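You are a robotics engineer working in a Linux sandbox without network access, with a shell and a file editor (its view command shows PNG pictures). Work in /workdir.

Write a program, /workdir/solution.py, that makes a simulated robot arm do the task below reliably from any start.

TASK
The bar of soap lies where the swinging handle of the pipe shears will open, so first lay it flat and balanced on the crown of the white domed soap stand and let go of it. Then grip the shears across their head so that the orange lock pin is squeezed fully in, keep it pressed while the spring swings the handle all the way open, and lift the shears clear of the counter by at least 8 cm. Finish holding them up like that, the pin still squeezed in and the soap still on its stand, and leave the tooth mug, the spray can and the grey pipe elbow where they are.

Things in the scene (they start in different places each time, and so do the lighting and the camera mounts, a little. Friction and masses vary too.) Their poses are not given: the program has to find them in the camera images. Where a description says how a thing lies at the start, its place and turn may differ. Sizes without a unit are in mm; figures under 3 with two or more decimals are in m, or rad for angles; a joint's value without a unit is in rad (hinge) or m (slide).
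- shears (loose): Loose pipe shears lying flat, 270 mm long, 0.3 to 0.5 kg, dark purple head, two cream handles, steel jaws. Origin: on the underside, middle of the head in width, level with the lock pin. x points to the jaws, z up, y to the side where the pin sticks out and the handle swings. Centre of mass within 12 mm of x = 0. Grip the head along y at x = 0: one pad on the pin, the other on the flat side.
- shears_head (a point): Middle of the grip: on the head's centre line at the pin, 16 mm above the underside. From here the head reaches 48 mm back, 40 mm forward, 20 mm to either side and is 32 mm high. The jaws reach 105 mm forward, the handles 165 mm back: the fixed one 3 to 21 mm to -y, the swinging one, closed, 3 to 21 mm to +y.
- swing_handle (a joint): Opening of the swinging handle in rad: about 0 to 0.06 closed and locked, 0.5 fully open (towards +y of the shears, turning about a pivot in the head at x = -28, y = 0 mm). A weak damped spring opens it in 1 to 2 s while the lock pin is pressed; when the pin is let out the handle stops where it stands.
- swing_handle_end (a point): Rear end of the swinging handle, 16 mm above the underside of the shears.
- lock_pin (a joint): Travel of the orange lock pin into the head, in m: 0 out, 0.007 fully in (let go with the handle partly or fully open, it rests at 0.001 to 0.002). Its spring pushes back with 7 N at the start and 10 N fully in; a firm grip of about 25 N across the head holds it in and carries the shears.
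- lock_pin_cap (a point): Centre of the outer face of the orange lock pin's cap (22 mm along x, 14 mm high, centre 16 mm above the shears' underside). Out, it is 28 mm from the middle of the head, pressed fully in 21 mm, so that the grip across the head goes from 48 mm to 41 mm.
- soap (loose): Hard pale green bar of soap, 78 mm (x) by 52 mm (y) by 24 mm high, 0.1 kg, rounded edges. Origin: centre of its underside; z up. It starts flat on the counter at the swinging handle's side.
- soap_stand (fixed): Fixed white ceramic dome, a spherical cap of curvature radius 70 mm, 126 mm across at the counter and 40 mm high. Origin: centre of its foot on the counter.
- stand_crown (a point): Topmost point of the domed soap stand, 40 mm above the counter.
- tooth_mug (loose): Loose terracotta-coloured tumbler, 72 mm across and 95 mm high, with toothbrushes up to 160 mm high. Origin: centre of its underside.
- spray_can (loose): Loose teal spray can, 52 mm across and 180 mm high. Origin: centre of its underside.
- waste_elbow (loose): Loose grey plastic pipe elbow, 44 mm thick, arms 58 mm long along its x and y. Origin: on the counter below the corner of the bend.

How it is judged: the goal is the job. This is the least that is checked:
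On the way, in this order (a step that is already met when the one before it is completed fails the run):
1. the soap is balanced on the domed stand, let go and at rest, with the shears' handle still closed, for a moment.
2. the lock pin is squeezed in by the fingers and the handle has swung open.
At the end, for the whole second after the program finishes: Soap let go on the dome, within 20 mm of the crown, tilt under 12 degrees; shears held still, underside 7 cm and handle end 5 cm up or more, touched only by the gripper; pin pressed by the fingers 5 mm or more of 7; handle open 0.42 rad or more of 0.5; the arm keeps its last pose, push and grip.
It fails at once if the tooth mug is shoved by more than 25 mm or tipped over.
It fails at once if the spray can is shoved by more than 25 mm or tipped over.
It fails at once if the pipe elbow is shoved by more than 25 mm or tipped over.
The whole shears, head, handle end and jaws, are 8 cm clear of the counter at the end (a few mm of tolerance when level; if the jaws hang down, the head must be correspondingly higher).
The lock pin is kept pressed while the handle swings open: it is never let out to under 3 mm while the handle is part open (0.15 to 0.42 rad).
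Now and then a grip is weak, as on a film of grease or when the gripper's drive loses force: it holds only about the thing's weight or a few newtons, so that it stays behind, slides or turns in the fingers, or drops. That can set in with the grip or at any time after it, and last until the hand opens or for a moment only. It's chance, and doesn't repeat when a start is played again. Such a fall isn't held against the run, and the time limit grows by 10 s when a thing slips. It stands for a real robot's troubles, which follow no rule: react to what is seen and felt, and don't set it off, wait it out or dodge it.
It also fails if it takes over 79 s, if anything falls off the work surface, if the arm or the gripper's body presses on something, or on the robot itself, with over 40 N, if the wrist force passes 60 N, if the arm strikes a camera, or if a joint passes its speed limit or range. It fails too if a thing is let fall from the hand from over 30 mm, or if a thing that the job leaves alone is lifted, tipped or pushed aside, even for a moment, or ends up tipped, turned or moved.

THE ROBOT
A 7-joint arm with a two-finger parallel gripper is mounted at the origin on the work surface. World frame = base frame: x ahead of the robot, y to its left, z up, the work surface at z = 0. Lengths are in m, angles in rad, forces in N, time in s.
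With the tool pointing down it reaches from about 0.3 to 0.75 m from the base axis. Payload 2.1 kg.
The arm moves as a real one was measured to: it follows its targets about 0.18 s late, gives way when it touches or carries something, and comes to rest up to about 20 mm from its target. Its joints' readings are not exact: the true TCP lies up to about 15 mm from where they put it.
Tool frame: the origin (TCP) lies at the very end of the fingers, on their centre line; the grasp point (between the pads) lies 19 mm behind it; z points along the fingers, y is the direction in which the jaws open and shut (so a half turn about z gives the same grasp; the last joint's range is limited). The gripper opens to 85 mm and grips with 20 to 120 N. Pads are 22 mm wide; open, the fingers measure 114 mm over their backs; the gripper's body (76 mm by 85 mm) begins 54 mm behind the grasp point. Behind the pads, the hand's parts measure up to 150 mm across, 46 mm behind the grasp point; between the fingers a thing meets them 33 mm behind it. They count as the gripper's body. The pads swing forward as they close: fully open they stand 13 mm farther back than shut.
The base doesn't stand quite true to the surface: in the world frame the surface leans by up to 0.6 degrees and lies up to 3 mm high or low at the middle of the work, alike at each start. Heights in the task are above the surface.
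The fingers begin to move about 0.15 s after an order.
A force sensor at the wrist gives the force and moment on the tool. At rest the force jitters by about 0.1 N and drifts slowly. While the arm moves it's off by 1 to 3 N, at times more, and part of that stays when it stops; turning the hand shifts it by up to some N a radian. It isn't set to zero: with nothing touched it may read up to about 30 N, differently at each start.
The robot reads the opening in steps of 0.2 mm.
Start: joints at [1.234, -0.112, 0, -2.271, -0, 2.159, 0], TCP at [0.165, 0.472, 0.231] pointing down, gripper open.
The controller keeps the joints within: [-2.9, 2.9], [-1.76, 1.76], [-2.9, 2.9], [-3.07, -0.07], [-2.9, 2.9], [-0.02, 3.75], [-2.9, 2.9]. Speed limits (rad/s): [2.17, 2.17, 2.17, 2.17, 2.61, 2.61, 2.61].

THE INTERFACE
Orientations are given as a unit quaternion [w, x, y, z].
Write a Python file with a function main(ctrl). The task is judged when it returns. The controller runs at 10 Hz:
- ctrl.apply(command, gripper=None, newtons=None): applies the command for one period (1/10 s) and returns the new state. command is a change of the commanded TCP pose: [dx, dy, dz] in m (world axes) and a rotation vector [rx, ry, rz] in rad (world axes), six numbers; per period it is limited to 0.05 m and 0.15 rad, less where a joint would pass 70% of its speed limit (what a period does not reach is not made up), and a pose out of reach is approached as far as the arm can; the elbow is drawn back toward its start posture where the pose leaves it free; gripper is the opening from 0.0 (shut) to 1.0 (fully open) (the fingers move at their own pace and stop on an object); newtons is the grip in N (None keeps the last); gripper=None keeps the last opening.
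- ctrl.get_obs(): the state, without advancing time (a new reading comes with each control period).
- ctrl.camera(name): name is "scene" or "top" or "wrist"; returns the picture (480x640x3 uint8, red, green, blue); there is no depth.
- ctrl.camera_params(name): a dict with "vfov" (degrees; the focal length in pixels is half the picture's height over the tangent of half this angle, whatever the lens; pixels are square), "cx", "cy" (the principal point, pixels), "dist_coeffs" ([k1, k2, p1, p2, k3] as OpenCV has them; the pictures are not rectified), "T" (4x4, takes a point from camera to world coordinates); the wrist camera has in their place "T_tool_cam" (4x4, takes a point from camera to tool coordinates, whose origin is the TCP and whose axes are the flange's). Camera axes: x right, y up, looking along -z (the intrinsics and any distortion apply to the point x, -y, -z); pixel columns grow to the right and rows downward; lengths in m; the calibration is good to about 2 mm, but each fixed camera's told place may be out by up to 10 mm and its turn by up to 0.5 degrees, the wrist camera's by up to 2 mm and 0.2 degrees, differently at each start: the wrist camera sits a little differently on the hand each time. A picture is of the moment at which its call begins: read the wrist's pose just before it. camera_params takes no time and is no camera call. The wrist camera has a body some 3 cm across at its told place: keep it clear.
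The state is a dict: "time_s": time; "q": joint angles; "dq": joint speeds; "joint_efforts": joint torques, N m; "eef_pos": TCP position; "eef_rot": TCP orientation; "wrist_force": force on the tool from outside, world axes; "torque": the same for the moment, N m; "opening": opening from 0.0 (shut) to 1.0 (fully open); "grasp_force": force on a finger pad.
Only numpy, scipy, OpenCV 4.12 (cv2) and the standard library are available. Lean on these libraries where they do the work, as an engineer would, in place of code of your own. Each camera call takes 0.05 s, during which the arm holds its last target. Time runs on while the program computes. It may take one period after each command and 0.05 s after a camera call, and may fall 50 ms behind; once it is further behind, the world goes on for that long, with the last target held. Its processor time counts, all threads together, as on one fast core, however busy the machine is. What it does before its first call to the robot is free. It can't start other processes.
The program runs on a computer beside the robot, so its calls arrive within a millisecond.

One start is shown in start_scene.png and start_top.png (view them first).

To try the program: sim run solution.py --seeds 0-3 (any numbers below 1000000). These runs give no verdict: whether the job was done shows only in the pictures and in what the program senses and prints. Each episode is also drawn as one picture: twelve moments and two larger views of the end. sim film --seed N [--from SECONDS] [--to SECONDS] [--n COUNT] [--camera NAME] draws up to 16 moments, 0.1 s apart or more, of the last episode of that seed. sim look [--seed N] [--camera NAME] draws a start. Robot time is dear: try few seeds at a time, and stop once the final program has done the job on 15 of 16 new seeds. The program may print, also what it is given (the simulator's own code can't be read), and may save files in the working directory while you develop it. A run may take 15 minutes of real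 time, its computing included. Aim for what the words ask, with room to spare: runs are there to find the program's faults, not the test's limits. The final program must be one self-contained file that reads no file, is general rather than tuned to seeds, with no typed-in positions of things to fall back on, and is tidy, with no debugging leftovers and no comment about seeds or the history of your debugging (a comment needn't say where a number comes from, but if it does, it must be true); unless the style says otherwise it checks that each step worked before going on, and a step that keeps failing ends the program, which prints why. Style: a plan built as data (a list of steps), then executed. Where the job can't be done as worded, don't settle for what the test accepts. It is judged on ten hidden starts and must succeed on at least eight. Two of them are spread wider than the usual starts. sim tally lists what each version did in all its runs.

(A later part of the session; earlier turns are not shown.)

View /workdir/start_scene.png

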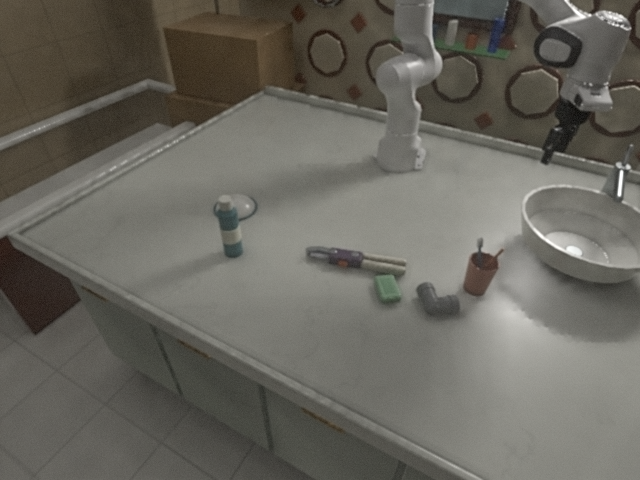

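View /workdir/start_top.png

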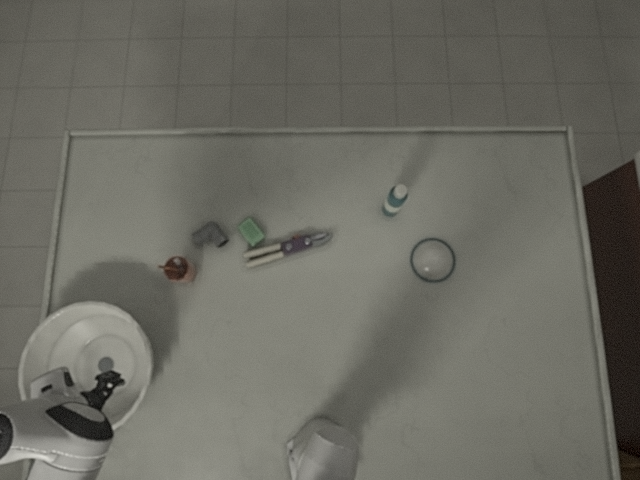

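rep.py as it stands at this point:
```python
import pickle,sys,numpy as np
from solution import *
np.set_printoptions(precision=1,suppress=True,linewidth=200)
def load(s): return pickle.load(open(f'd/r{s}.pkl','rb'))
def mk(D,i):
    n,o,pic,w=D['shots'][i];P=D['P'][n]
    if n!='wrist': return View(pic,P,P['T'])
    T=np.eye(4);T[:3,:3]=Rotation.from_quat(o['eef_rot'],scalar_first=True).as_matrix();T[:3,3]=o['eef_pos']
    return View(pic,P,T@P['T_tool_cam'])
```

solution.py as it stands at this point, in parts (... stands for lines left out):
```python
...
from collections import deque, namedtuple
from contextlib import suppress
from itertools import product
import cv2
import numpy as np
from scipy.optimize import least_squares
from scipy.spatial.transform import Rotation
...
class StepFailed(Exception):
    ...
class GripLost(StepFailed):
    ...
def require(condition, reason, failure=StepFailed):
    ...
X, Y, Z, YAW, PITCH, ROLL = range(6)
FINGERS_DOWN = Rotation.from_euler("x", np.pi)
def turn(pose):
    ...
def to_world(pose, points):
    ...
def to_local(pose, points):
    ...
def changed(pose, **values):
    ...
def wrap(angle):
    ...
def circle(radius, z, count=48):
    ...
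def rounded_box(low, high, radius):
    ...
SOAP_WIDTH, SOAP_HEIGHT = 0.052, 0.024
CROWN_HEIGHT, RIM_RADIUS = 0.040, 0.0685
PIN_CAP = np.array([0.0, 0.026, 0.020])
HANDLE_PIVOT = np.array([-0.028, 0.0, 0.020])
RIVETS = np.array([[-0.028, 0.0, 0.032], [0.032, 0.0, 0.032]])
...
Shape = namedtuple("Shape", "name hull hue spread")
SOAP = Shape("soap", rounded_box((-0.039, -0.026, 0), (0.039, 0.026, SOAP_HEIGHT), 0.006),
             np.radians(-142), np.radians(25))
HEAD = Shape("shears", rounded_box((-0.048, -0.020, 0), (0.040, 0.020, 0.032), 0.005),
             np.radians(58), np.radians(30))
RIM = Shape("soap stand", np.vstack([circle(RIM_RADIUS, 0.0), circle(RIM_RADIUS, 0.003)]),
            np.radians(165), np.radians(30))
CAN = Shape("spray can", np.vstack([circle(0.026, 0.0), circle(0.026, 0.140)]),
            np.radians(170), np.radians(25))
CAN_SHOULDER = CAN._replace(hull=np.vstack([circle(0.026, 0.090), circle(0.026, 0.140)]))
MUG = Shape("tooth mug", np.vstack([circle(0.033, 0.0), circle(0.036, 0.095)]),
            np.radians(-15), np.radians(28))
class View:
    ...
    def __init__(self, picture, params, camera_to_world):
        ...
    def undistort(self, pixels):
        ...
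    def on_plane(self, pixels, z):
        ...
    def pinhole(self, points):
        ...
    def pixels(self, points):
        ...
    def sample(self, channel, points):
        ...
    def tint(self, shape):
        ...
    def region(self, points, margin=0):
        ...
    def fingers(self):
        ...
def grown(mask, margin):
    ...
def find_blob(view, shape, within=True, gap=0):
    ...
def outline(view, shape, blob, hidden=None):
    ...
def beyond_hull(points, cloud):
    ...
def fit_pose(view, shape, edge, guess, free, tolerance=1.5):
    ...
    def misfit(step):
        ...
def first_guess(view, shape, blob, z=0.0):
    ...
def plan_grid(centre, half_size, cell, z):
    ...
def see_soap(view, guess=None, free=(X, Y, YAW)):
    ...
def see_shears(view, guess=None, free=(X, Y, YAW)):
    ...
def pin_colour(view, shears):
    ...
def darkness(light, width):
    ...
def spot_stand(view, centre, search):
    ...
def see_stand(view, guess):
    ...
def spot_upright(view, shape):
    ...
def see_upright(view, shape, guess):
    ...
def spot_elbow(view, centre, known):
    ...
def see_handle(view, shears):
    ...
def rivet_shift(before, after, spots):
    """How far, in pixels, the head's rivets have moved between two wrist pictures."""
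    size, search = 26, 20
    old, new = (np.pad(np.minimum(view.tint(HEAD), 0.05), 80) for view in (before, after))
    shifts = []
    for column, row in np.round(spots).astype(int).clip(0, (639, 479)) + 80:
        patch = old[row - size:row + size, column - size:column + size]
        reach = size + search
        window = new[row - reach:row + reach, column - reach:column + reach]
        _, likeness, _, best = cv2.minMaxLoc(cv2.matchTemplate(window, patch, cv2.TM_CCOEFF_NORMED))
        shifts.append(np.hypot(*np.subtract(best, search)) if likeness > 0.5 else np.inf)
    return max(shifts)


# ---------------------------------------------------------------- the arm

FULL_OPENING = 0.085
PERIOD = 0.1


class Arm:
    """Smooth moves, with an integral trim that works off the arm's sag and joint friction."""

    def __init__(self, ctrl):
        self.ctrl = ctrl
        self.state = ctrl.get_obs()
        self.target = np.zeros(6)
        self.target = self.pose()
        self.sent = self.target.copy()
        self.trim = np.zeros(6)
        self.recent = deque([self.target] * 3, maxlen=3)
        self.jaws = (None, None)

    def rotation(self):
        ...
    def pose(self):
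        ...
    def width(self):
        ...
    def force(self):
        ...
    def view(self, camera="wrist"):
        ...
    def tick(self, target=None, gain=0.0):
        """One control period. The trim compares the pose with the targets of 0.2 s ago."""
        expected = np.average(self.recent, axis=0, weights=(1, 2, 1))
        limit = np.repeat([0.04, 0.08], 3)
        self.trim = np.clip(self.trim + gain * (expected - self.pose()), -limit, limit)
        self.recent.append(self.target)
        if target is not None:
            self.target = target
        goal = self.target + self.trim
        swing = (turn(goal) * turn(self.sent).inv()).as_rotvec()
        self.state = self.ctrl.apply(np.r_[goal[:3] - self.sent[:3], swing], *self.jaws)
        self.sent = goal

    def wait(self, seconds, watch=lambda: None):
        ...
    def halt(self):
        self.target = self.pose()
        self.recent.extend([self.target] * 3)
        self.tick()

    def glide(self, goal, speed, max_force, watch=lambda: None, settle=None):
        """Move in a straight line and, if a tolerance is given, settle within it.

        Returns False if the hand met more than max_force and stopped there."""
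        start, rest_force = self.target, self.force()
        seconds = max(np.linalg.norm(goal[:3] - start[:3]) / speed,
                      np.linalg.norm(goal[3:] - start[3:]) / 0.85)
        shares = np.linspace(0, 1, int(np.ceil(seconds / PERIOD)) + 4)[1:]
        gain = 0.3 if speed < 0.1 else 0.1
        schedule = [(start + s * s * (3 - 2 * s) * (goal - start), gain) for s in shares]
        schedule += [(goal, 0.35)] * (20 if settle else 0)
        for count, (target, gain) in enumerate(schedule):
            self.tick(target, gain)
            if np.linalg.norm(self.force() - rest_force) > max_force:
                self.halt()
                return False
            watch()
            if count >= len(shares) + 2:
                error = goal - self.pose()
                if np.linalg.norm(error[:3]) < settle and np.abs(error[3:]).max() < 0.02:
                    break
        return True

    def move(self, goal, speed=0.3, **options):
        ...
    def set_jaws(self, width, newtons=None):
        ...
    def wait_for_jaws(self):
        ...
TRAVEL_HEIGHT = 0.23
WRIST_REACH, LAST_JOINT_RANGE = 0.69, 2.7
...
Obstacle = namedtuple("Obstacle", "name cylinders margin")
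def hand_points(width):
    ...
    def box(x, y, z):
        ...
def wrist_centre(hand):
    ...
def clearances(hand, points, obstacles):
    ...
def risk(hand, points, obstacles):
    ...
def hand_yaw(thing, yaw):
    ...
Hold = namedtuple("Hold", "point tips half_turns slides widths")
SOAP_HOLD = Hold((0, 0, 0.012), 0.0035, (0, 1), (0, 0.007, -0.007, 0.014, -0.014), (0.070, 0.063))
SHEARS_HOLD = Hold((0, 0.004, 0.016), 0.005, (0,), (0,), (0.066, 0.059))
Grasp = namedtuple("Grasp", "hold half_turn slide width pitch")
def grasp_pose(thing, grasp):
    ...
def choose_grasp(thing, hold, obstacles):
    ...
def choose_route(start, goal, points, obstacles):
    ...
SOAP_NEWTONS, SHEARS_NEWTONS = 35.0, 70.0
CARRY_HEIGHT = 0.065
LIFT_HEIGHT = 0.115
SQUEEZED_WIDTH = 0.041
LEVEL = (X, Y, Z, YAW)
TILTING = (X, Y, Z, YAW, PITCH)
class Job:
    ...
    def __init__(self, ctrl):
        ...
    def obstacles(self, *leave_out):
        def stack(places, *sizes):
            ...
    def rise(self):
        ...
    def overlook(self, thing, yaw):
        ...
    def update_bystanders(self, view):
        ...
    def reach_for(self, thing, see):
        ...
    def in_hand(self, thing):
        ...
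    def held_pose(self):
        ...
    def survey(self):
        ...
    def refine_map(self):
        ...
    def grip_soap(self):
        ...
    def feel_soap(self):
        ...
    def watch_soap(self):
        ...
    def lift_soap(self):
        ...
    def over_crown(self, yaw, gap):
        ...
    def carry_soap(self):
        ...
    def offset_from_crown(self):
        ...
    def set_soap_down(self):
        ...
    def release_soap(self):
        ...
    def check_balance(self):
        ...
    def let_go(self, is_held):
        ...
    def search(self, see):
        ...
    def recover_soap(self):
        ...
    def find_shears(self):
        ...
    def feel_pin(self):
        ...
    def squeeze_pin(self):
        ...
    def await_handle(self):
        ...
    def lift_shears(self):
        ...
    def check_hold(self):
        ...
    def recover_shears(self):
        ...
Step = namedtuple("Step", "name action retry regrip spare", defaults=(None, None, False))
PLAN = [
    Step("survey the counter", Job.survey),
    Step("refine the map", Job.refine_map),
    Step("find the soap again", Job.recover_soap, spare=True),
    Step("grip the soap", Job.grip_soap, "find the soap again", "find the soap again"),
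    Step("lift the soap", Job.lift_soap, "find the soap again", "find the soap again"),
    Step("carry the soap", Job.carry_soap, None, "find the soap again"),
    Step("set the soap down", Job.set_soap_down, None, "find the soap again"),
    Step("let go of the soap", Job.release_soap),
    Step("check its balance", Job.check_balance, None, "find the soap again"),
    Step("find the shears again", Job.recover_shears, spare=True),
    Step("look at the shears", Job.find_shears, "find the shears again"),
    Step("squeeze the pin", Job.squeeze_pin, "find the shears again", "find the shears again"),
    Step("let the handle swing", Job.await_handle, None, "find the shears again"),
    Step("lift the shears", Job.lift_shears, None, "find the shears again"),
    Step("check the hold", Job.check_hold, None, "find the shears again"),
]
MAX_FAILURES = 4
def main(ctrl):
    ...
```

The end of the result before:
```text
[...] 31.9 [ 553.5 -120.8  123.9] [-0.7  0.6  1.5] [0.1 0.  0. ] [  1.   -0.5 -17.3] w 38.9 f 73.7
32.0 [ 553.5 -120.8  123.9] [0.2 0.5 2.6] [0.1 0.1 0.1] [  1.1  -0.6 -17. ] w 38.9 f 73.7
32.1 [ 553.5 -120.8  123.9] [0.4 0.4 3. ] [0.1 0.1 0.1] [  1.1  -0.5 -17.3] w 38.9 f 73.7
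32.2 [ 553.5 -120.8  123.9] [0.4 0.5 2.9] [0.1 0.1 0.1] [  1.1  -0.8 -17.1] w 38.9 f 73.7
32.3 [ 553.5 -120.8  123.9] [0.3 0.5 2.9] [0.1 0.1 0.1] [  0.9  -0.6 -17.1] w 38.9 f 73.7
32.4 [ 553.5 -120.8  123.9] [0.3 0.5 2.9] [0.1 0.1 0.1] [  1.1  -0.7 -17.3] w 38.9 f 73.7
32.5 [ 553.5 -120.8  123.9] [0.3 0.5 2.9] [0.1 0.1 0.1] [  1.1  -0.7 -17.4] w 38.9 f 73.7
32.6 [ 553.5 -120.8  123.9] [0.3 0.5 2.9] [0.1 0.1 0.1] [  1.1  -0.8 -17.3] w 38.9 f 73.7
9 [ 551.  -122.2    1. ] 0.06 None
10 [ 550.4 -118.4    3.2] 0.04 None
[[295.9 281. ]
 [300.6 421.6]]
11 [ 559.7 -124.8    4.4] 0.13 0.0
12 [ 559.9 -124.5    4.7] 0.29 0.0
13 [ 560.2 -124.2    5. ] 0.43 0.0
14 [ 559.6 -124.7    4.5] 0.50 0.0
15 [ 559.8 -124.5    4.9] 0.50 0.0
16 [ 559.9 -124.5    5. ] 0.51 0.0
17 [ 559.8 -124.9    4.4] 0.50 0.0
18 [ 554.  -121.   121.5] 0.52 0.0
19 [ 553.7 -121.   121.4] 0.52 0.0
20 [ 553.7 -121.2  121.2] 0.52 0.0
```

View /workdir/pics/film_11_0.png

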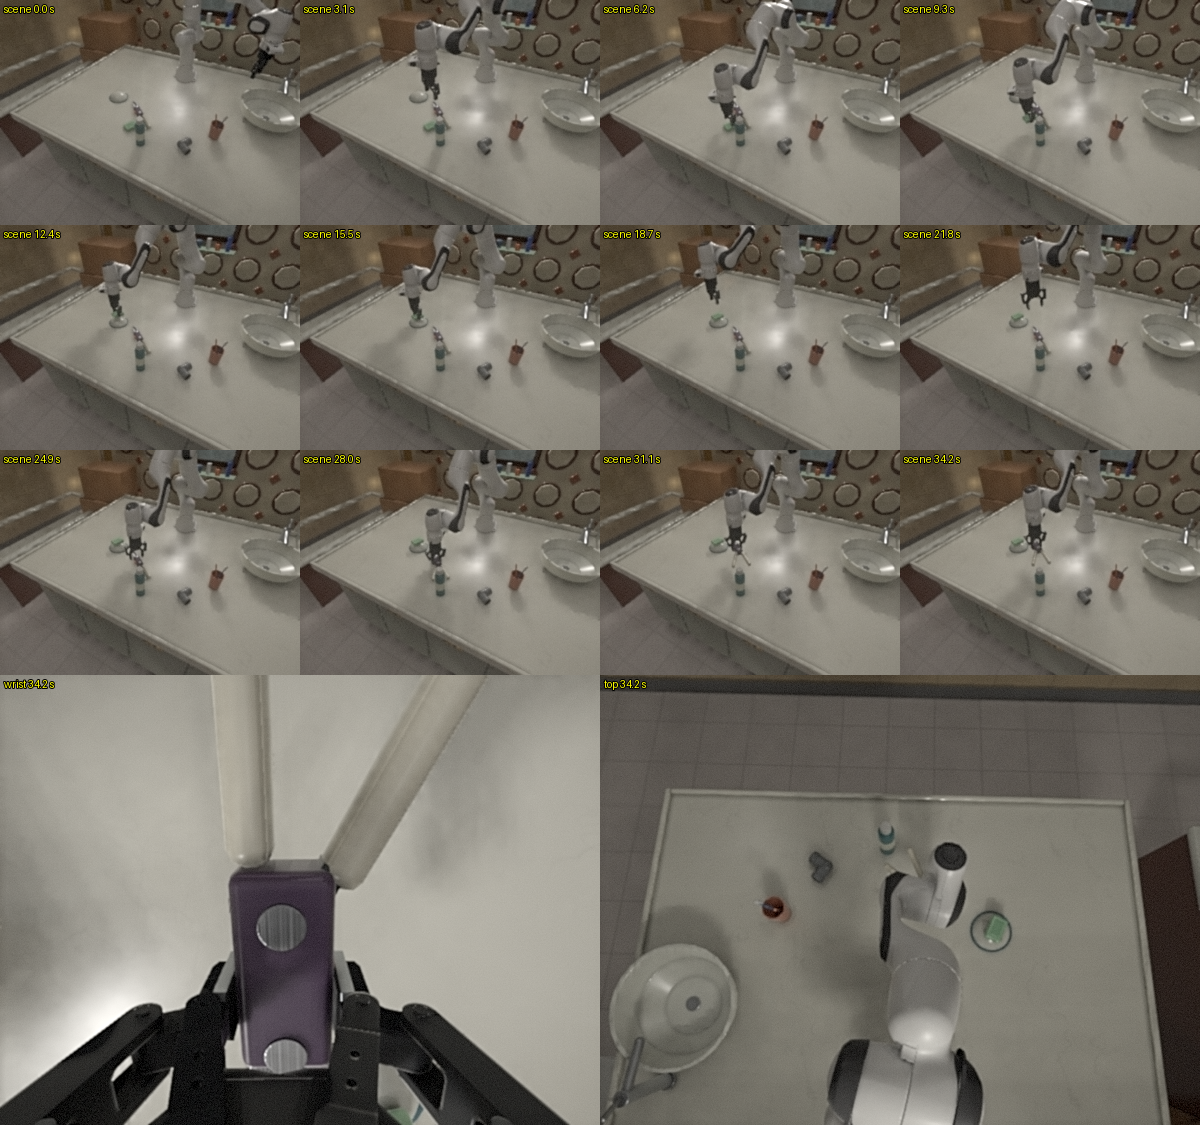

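```bash
cd /workdir; python3 - <<'E'
s=open('part2.py').read()
s=s.replace('''        limit = np.repeat([0.04, 0.08], 3)
        self.trim = np.clip(self.trim + gain * (expected - self.pose()), -limit, limit)
''','''        error, limit = expected - self.pose(), np.repeat([0.04, 0.08], 3)
        self.trim = np.clip(self.trim + gain * (error + 1.5 * (error - self.error)), -limit, limit)
        self.error = error
''').replace("        self.trim = np.zeros(6)\n","        self.trim, self.error = np.zeros(6), np.zeros(6)\n")
s=s.replace("with an integral trim","with a PI trim")
s=s.replace('''        self.recent.extend([self.target] * 3)
''','''        self.recent.extend([self.target] * 3)
''')
s=s.replace('''        schedule += [(goal, 0.35)] * (20 if settle else 0)
''','''        schedule += [(goal, 0.3)] * (25 if settle else 0)
        on_target = 0
''').replace('''            if count >= len(shares) + 2:
                error = goal - self.pose()
                if np.linalg.norm(error[:3]) < settle and np.abs(error[3:]).max() < 0.02:
                    break
''','''            if count >= len(shares):
                error = goal - self.pose()
                near = np.linalg.norm(error[:3]) < settle and np.abs(error[3:]).max() < 0.02
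                on_target = on_target + 1 if near else 0
                if on_target == 3:
                    break
''')
open('part2.py','w').write(s)
E
cat part1.py part2.py > solution.py
cat > cal.py <<'E'
import sys;sys.path.insert(0,'/workdir')
from solution import *
np.set_printoptions(precision=1,suppress=True)
def main(ctrl):
    j=Job(ctrl);a=j.arm;j.survey();j.refine_map()
    def touch(name,thing,see,top,yaw):
        a.set_jaws(.07)
        for h in (.12,.048):
            a.move(np.r_[thing[:2],thing[Z]+h+(.02 if top>.035 else 0),yaw,0,0],.2,settle=.002);thing=see(a.view(),thing);print(name,h,thing[:3]*1e3)
        a.set_jaws(0,20);a.move(np.r_[thing[:2],thing[Z]+top+.012,yaw,0,0],.05,settle=.002)
        a.glide(changed(a.target,z=thing[Z]+top-.01),.012,2.5,settle=.001);print('   touch => base z %.1f'%(1e3*(a.pose()[Z]-top)))
        a.move(changed(a.target,z=.13))
    b=np.arctan2(j.soap[Y],j.soap[X])
    touch('soap',j.soap,lambda v,t:see_soap(v,t,LEVEL),.024,b+wrap(2*(j.soap[YAW]-b))/2)
    touch('head',j.shears,lambda v,t:see_shears(v,t,LEVEL),.032,j.shears[YAW])
    touch('stand',j.stand,see_stand,.04,-1.2)
E
sim run cal.py --seeds 1,38 2>&1 | grep -v drawn
```

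```text
seed 1: ran (27.78 s, 0.08 s of it while the program computed)
  peaks (forces smoothed over 0.04 s; joint_speed as a share of its limit): {'wrist_N': 4.89, 'joint_speed': 0.33}
  printed:
    soap 0.12 [559.1  -3.6   3.2]
    soap 0.048 [559.2  -1.8   4.4]
       touch => base z 9.6
    head 0.12 [ 503.8 -137.9    2.4]
    head 0.048 [ 504.4 -137.3    2.9]
       touch => base z 9.3
    stand 0.12 [ 530.5 -364.5   11.9]
    stand 0.048 [ 531.  -363.    11.6]
       touch => base z 11.9
seed 38: ran (28.89 s, 0.09 s of it while the program computed)
  peaks (forces smoothed over 0.04 s; joint_speed as a share of its limit): {'wrist_N': 5.0, 'joint_speed': 0.35}
  printed:
    soap 0.12 [627.  -46.8   7.7]
    soap 0.048 [628.2 -45.2   7.2]
       touch => base z 11.2
    head 0.12 [ 542.3 -140.2    2.2]
    head 0.048 [ 542.4 -139.5    2.9]
       touch => base z 10.1
    stand 0.12 [531.1 306.9   8.3]
    stand 0.048 [529.9 308.1   7.9]
       touch => base z 8.7
2 run
```

```bash
cd /workdir; cat > t5.py <<'E'
from rep import *
D=pickle.load(open('d/p2.pkl','rb'));D['shots']=[('wrist',o,p,n) for n,o,p in D['shots']]
R=load(0)
def rect(v,pose,z,hx,hy):
    gx,gy=np.meshgrid(np.arange(-hx,hx+1e-9,.00025),np.arange(-hy,hy+1e-9,.00025),indexing='ij')
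    # slide the pose along the line of sight to height z
    c=to_world(pose,[0,0,TOP]);c=v.origin+(c-v.origin)*(z-v.origin[2])/(c[2]-v.origin[2])
    p=np.r_[c,pose[3],0,0];pts=to_world(p,np.c_[gx.ravel(),gy.ravel(),0*gx.ravel()]).reshape(*gx.shape,3)
    return v.sample(v.light,pts),v.origin[2]-z
def edges(prof,lo,hi):
    g=np.abs(np.gradient(cv2.GaussianBlur(prof.reshape(-1,1),(0,0),2).ravel()));out=[]
    for a,b in(lo,hi):
        k=a+g[a:b].argmax();w=g[k-5:k+6]-g[k-5:k+6].min();out.append((k+(w*np.arange(-5,6)).sum()/w.sum())*.25)
    return out
TOP=.024;ims=[]
for DD,i in ((D,0),(R,1),(D,1),(D,2),(R,2),(D,5),(D,6)):
    v=mk(DD,i);s=see_soap(v,None,LEVEL);im,d=rect(v,s,.034,.045,.032);ims.append(im)
    x=edges(im[:,100:156].mean(1),(55,100),(260,305));y=edges(im[110:250].mean(0),(55,85),(171,200))
    print('d %.0f fit z %.1f label %.2f x %.2f centre %.2f %.2f'%(d*1e3,s[2]*1e3,x[1]-x[0],y[1]-y[0],np.mean(x)-45,np.mean(y)-32))
cv2.imwrite('m.png',np.clip(np.hstack(ims)*200,0,255))
TOP=.032
for DD,i in ((D,0),(R,9),(D,1),(D,5),(D,6),(R,10)):
    v=mk(DD,i);s=see_shears(v,None,LEVEL);im,d=rect(v,s,.042,.055,.032)
    x=edges(im[:,120:136].mean(1),(50,90),(130,170));x2=edges(im[:,120:136].mean(1),(290,335),(370,410));y=edges(im[170:280].mean(0) if 0 else im[280:300].mean(0),(30,70),(190,225))
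    print('d %.0f fit z %.1f rivets %.2f %.2f gap %.2f width %.2f'%(d*1e3,s[2]*1e3,np.mean(x)-55,np.mean(x2)-55,np.mean(x2)-np.mean(x),y[1]-y[0]))
E
python3 t5.py
```

```text
d 350 fit z 10.5 label 51.07 x 28.86 centre 0.60 0.14
d 333 fit z 9.1 label 51.25 x 28.65 centre 0.75 0.17
d 234 fit z 8.8 label 51.53 x 28.85 centre 0.47 0.25
d 166 fit z 9.4 label 51.99 x 28.96 centre 0.39 0.14
d 160 fit z 8.7 label 51.74 x 28.91 centre 0.47 0.31
d 252 fit z 8.9 label 51.29 x 28.73 centre 0.61 0.30
d 176 fit z 9.2 label 51.70 x 28.75 centre 0.20 0.31
d 342 fit z -1.0 rivets -29.22 29.25 gap 58.48 width 38.29
d 329 fit z 1.0 rivets -28.22 29.78 gap 58.01 width 38.12
d 226 fit z -0.1 rivets -29.52 29.04 gap 58.56 width 38.04
d 244 fit z 0.5 rivets -28.78 29.66 gap 58.45 width 38.20
d 168 fit z 2.1 rivets -28.95 29.31 gap 58.26 width 37.56
d 146 fit z 3.2 rivets -28.30 30.18 gap 58.48 width 37.18
[ WARN:0@0.395] global loadsave.cpp:1063 imwrite_ Unsupported depth image for selected encoder is fallbacked to CV_8U.
```

```bash
cd /workdir; cat > t6.py <<'E'
from rep import *
import solution as S
D=pickle.load(open('d/p2.pkl','rb'));D['shots']=[('wrist',o,p,n) for n,o,p in D['shots']]
R=load(0)
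def res(v,sh,e,p): return np.abs(beyond_hull(v.undistort(e)*v.focal,v.pinhole(to_world(p,sh.hull))*v.focal)+.5).mean()
for name,sh0,L,lo,hi,rs in (('soap',SOAP,((D,0),(D,1),(D,2),(R,2),(D,5),(D,6)),(-.039,-.026,0),(.039,.026,.024),(6,7,8,9)),('head',HEAD,((D,0),(R,9),(D,5),(D,6),(R,10)),(-.048,-.02,0),(.04,.02,.032),(3,4,5,6))):
  V=[mk(a,b) for a,b in L];G=[(see_soap if name=='soap' else see_shears)(v,None,LEVEL) for v in V]
  E=[outline(v,sh0,find_blob(v,sh0,gap=1),v.fingers() if name=='soap' else None) for v in V]
  for r in rs:
    for ins in (0,.5,1):
      for top in ((0,) if name=='soap' else (0,2)):
        sh=sh0._replace(hull=rounded_box(np.add(lo,[ins*1e-3,ins*1e-3,0]),np.subtract(hi,[ins*1e-3,ins*1e-3,top*1e-3]),r*1e-3))
        P=[fit_pose(v,sh,e,g,LEVEL,9) for v,e,g in zip(V,E,G)]
        print(name,r,ins,top,np.array([p[2] for p in P])*1e3,'res %.3f'%np.mean([res(v,sh,e,p) for v,e,p in zip(V,E,P)]))
E
python3 t6.py
```

```text
soap 6 0 0 [10.6  8.8  9.4  8.7  8.9  9.2] res 0.432
soap 6 0.5 0 [16.1 12.6 12.1 11.4 13.  12. ] res 0.395
soap 6 1 0 [21.6 16.5 14.8 14.1 17.  14.8] res 0.408
soap 7 0 0 [12.4 10.5 10.8 10.1 10.5 10.7] res 0.424
soap 7 0.5 0 [17.9 14.3 13.6 12.8 14.6 13.5] res 0.368
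soap 7 1 0 [23.5 18.1 16.3 15.5 18.7 16.3] res 0.361
soap 8 0 0 [14.3 12.3 12.5 11.6 12.4 12.4] res 0.458
soap 8 0.5 0 [19.9 16.1 15.2 14.3 16.5 15.1] res 0.384
soap 8 1 0 [25.5 19.9 17.9 16.9 20.5 17.8] res 0.354
soap 9 0 0 [16.5 14.1 14.1 13.2 14.3 14.2] res 0.534
soap 9 0.5 0 [22.1 17.9 16.8 15.7 18.3 16.8] res 0.446
soap 9 1 0 [27.7 21.7 19.4 18.3 22.4 19.4] res 0.400
head 3 0 0 [-4.5 -2.2 -2.2 -0.2  1. ] res 0.453
head 3 0 2 [-1.9  0.1  0.1  2.   3.2] res 0.432
head 3 0.5 0 [1.8 3.9 2.8 4.8 3.9] res 0.541
head 3 0.5 2 [4.3 6.1 5.  6.5 6.1] res 0.503
head 3 1 0 [12.6  9.7 10.4  9.6  8.2] res 0.683
head 3 1 2 [11.  12.  11.8 11.5 10.1] res 0.642
head 4 0 0 [-2.8 -0.8 -1.   0.9  2. ] res 0.439
head 4 0 2 [-0.3  1.5  1.4  3.2  4.3] res 0.419
head 4 0.5 0 [3.3 5.3 4.  5.6 4.9] res 0.521
head 4 0.5 2 [5.9 7.6 6.2 7.3 7.2] res 0.482
head 4 1 0 [10.2 11.2 10.7 10.6  9.1] res 0.664
head 4 1 2 [12.2 13.5 12.3 12.5 10.9] res 0.620
head 5 0 0 [-1.   1.   0.6  2.1  3.2] res 0.429
head 5 0 2 [1.6 3.2 2.9 4.5 5.4] res 0.411
head 5 0.5 0 [5.2 7.  5.3 6.2 6. ] res 0.502
head 5 0.5 2 [7.8 9.3 7.6 8.  8.3] res 0.464
head 5 1 0 [11.6 12.9 11.1 11.5 10. ] res 0.644
head 5 1 2 [14.1 15.2 13.  13.4 11.8] res 0.597
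head 6 0 0 [1.2 2.9 2.2 3.5 4.4] res 0.429
head 6 0 2 [3.8 5.1 4.6 5.8 6.6] res 0.413
head 6 0.5 0 [7.4 8.8 6.9 7.2 7.3] res 0.492
head 6 0.5 2 [10.  11.1  9.2  9.2  9.5] res 0.454
head 6 1 0 [13.9 14.8 12.2 12.4 10.9] res 0.625
head 6 1 2 [16.4 17.1 14.3 14.3 12.8] res 0.577
```

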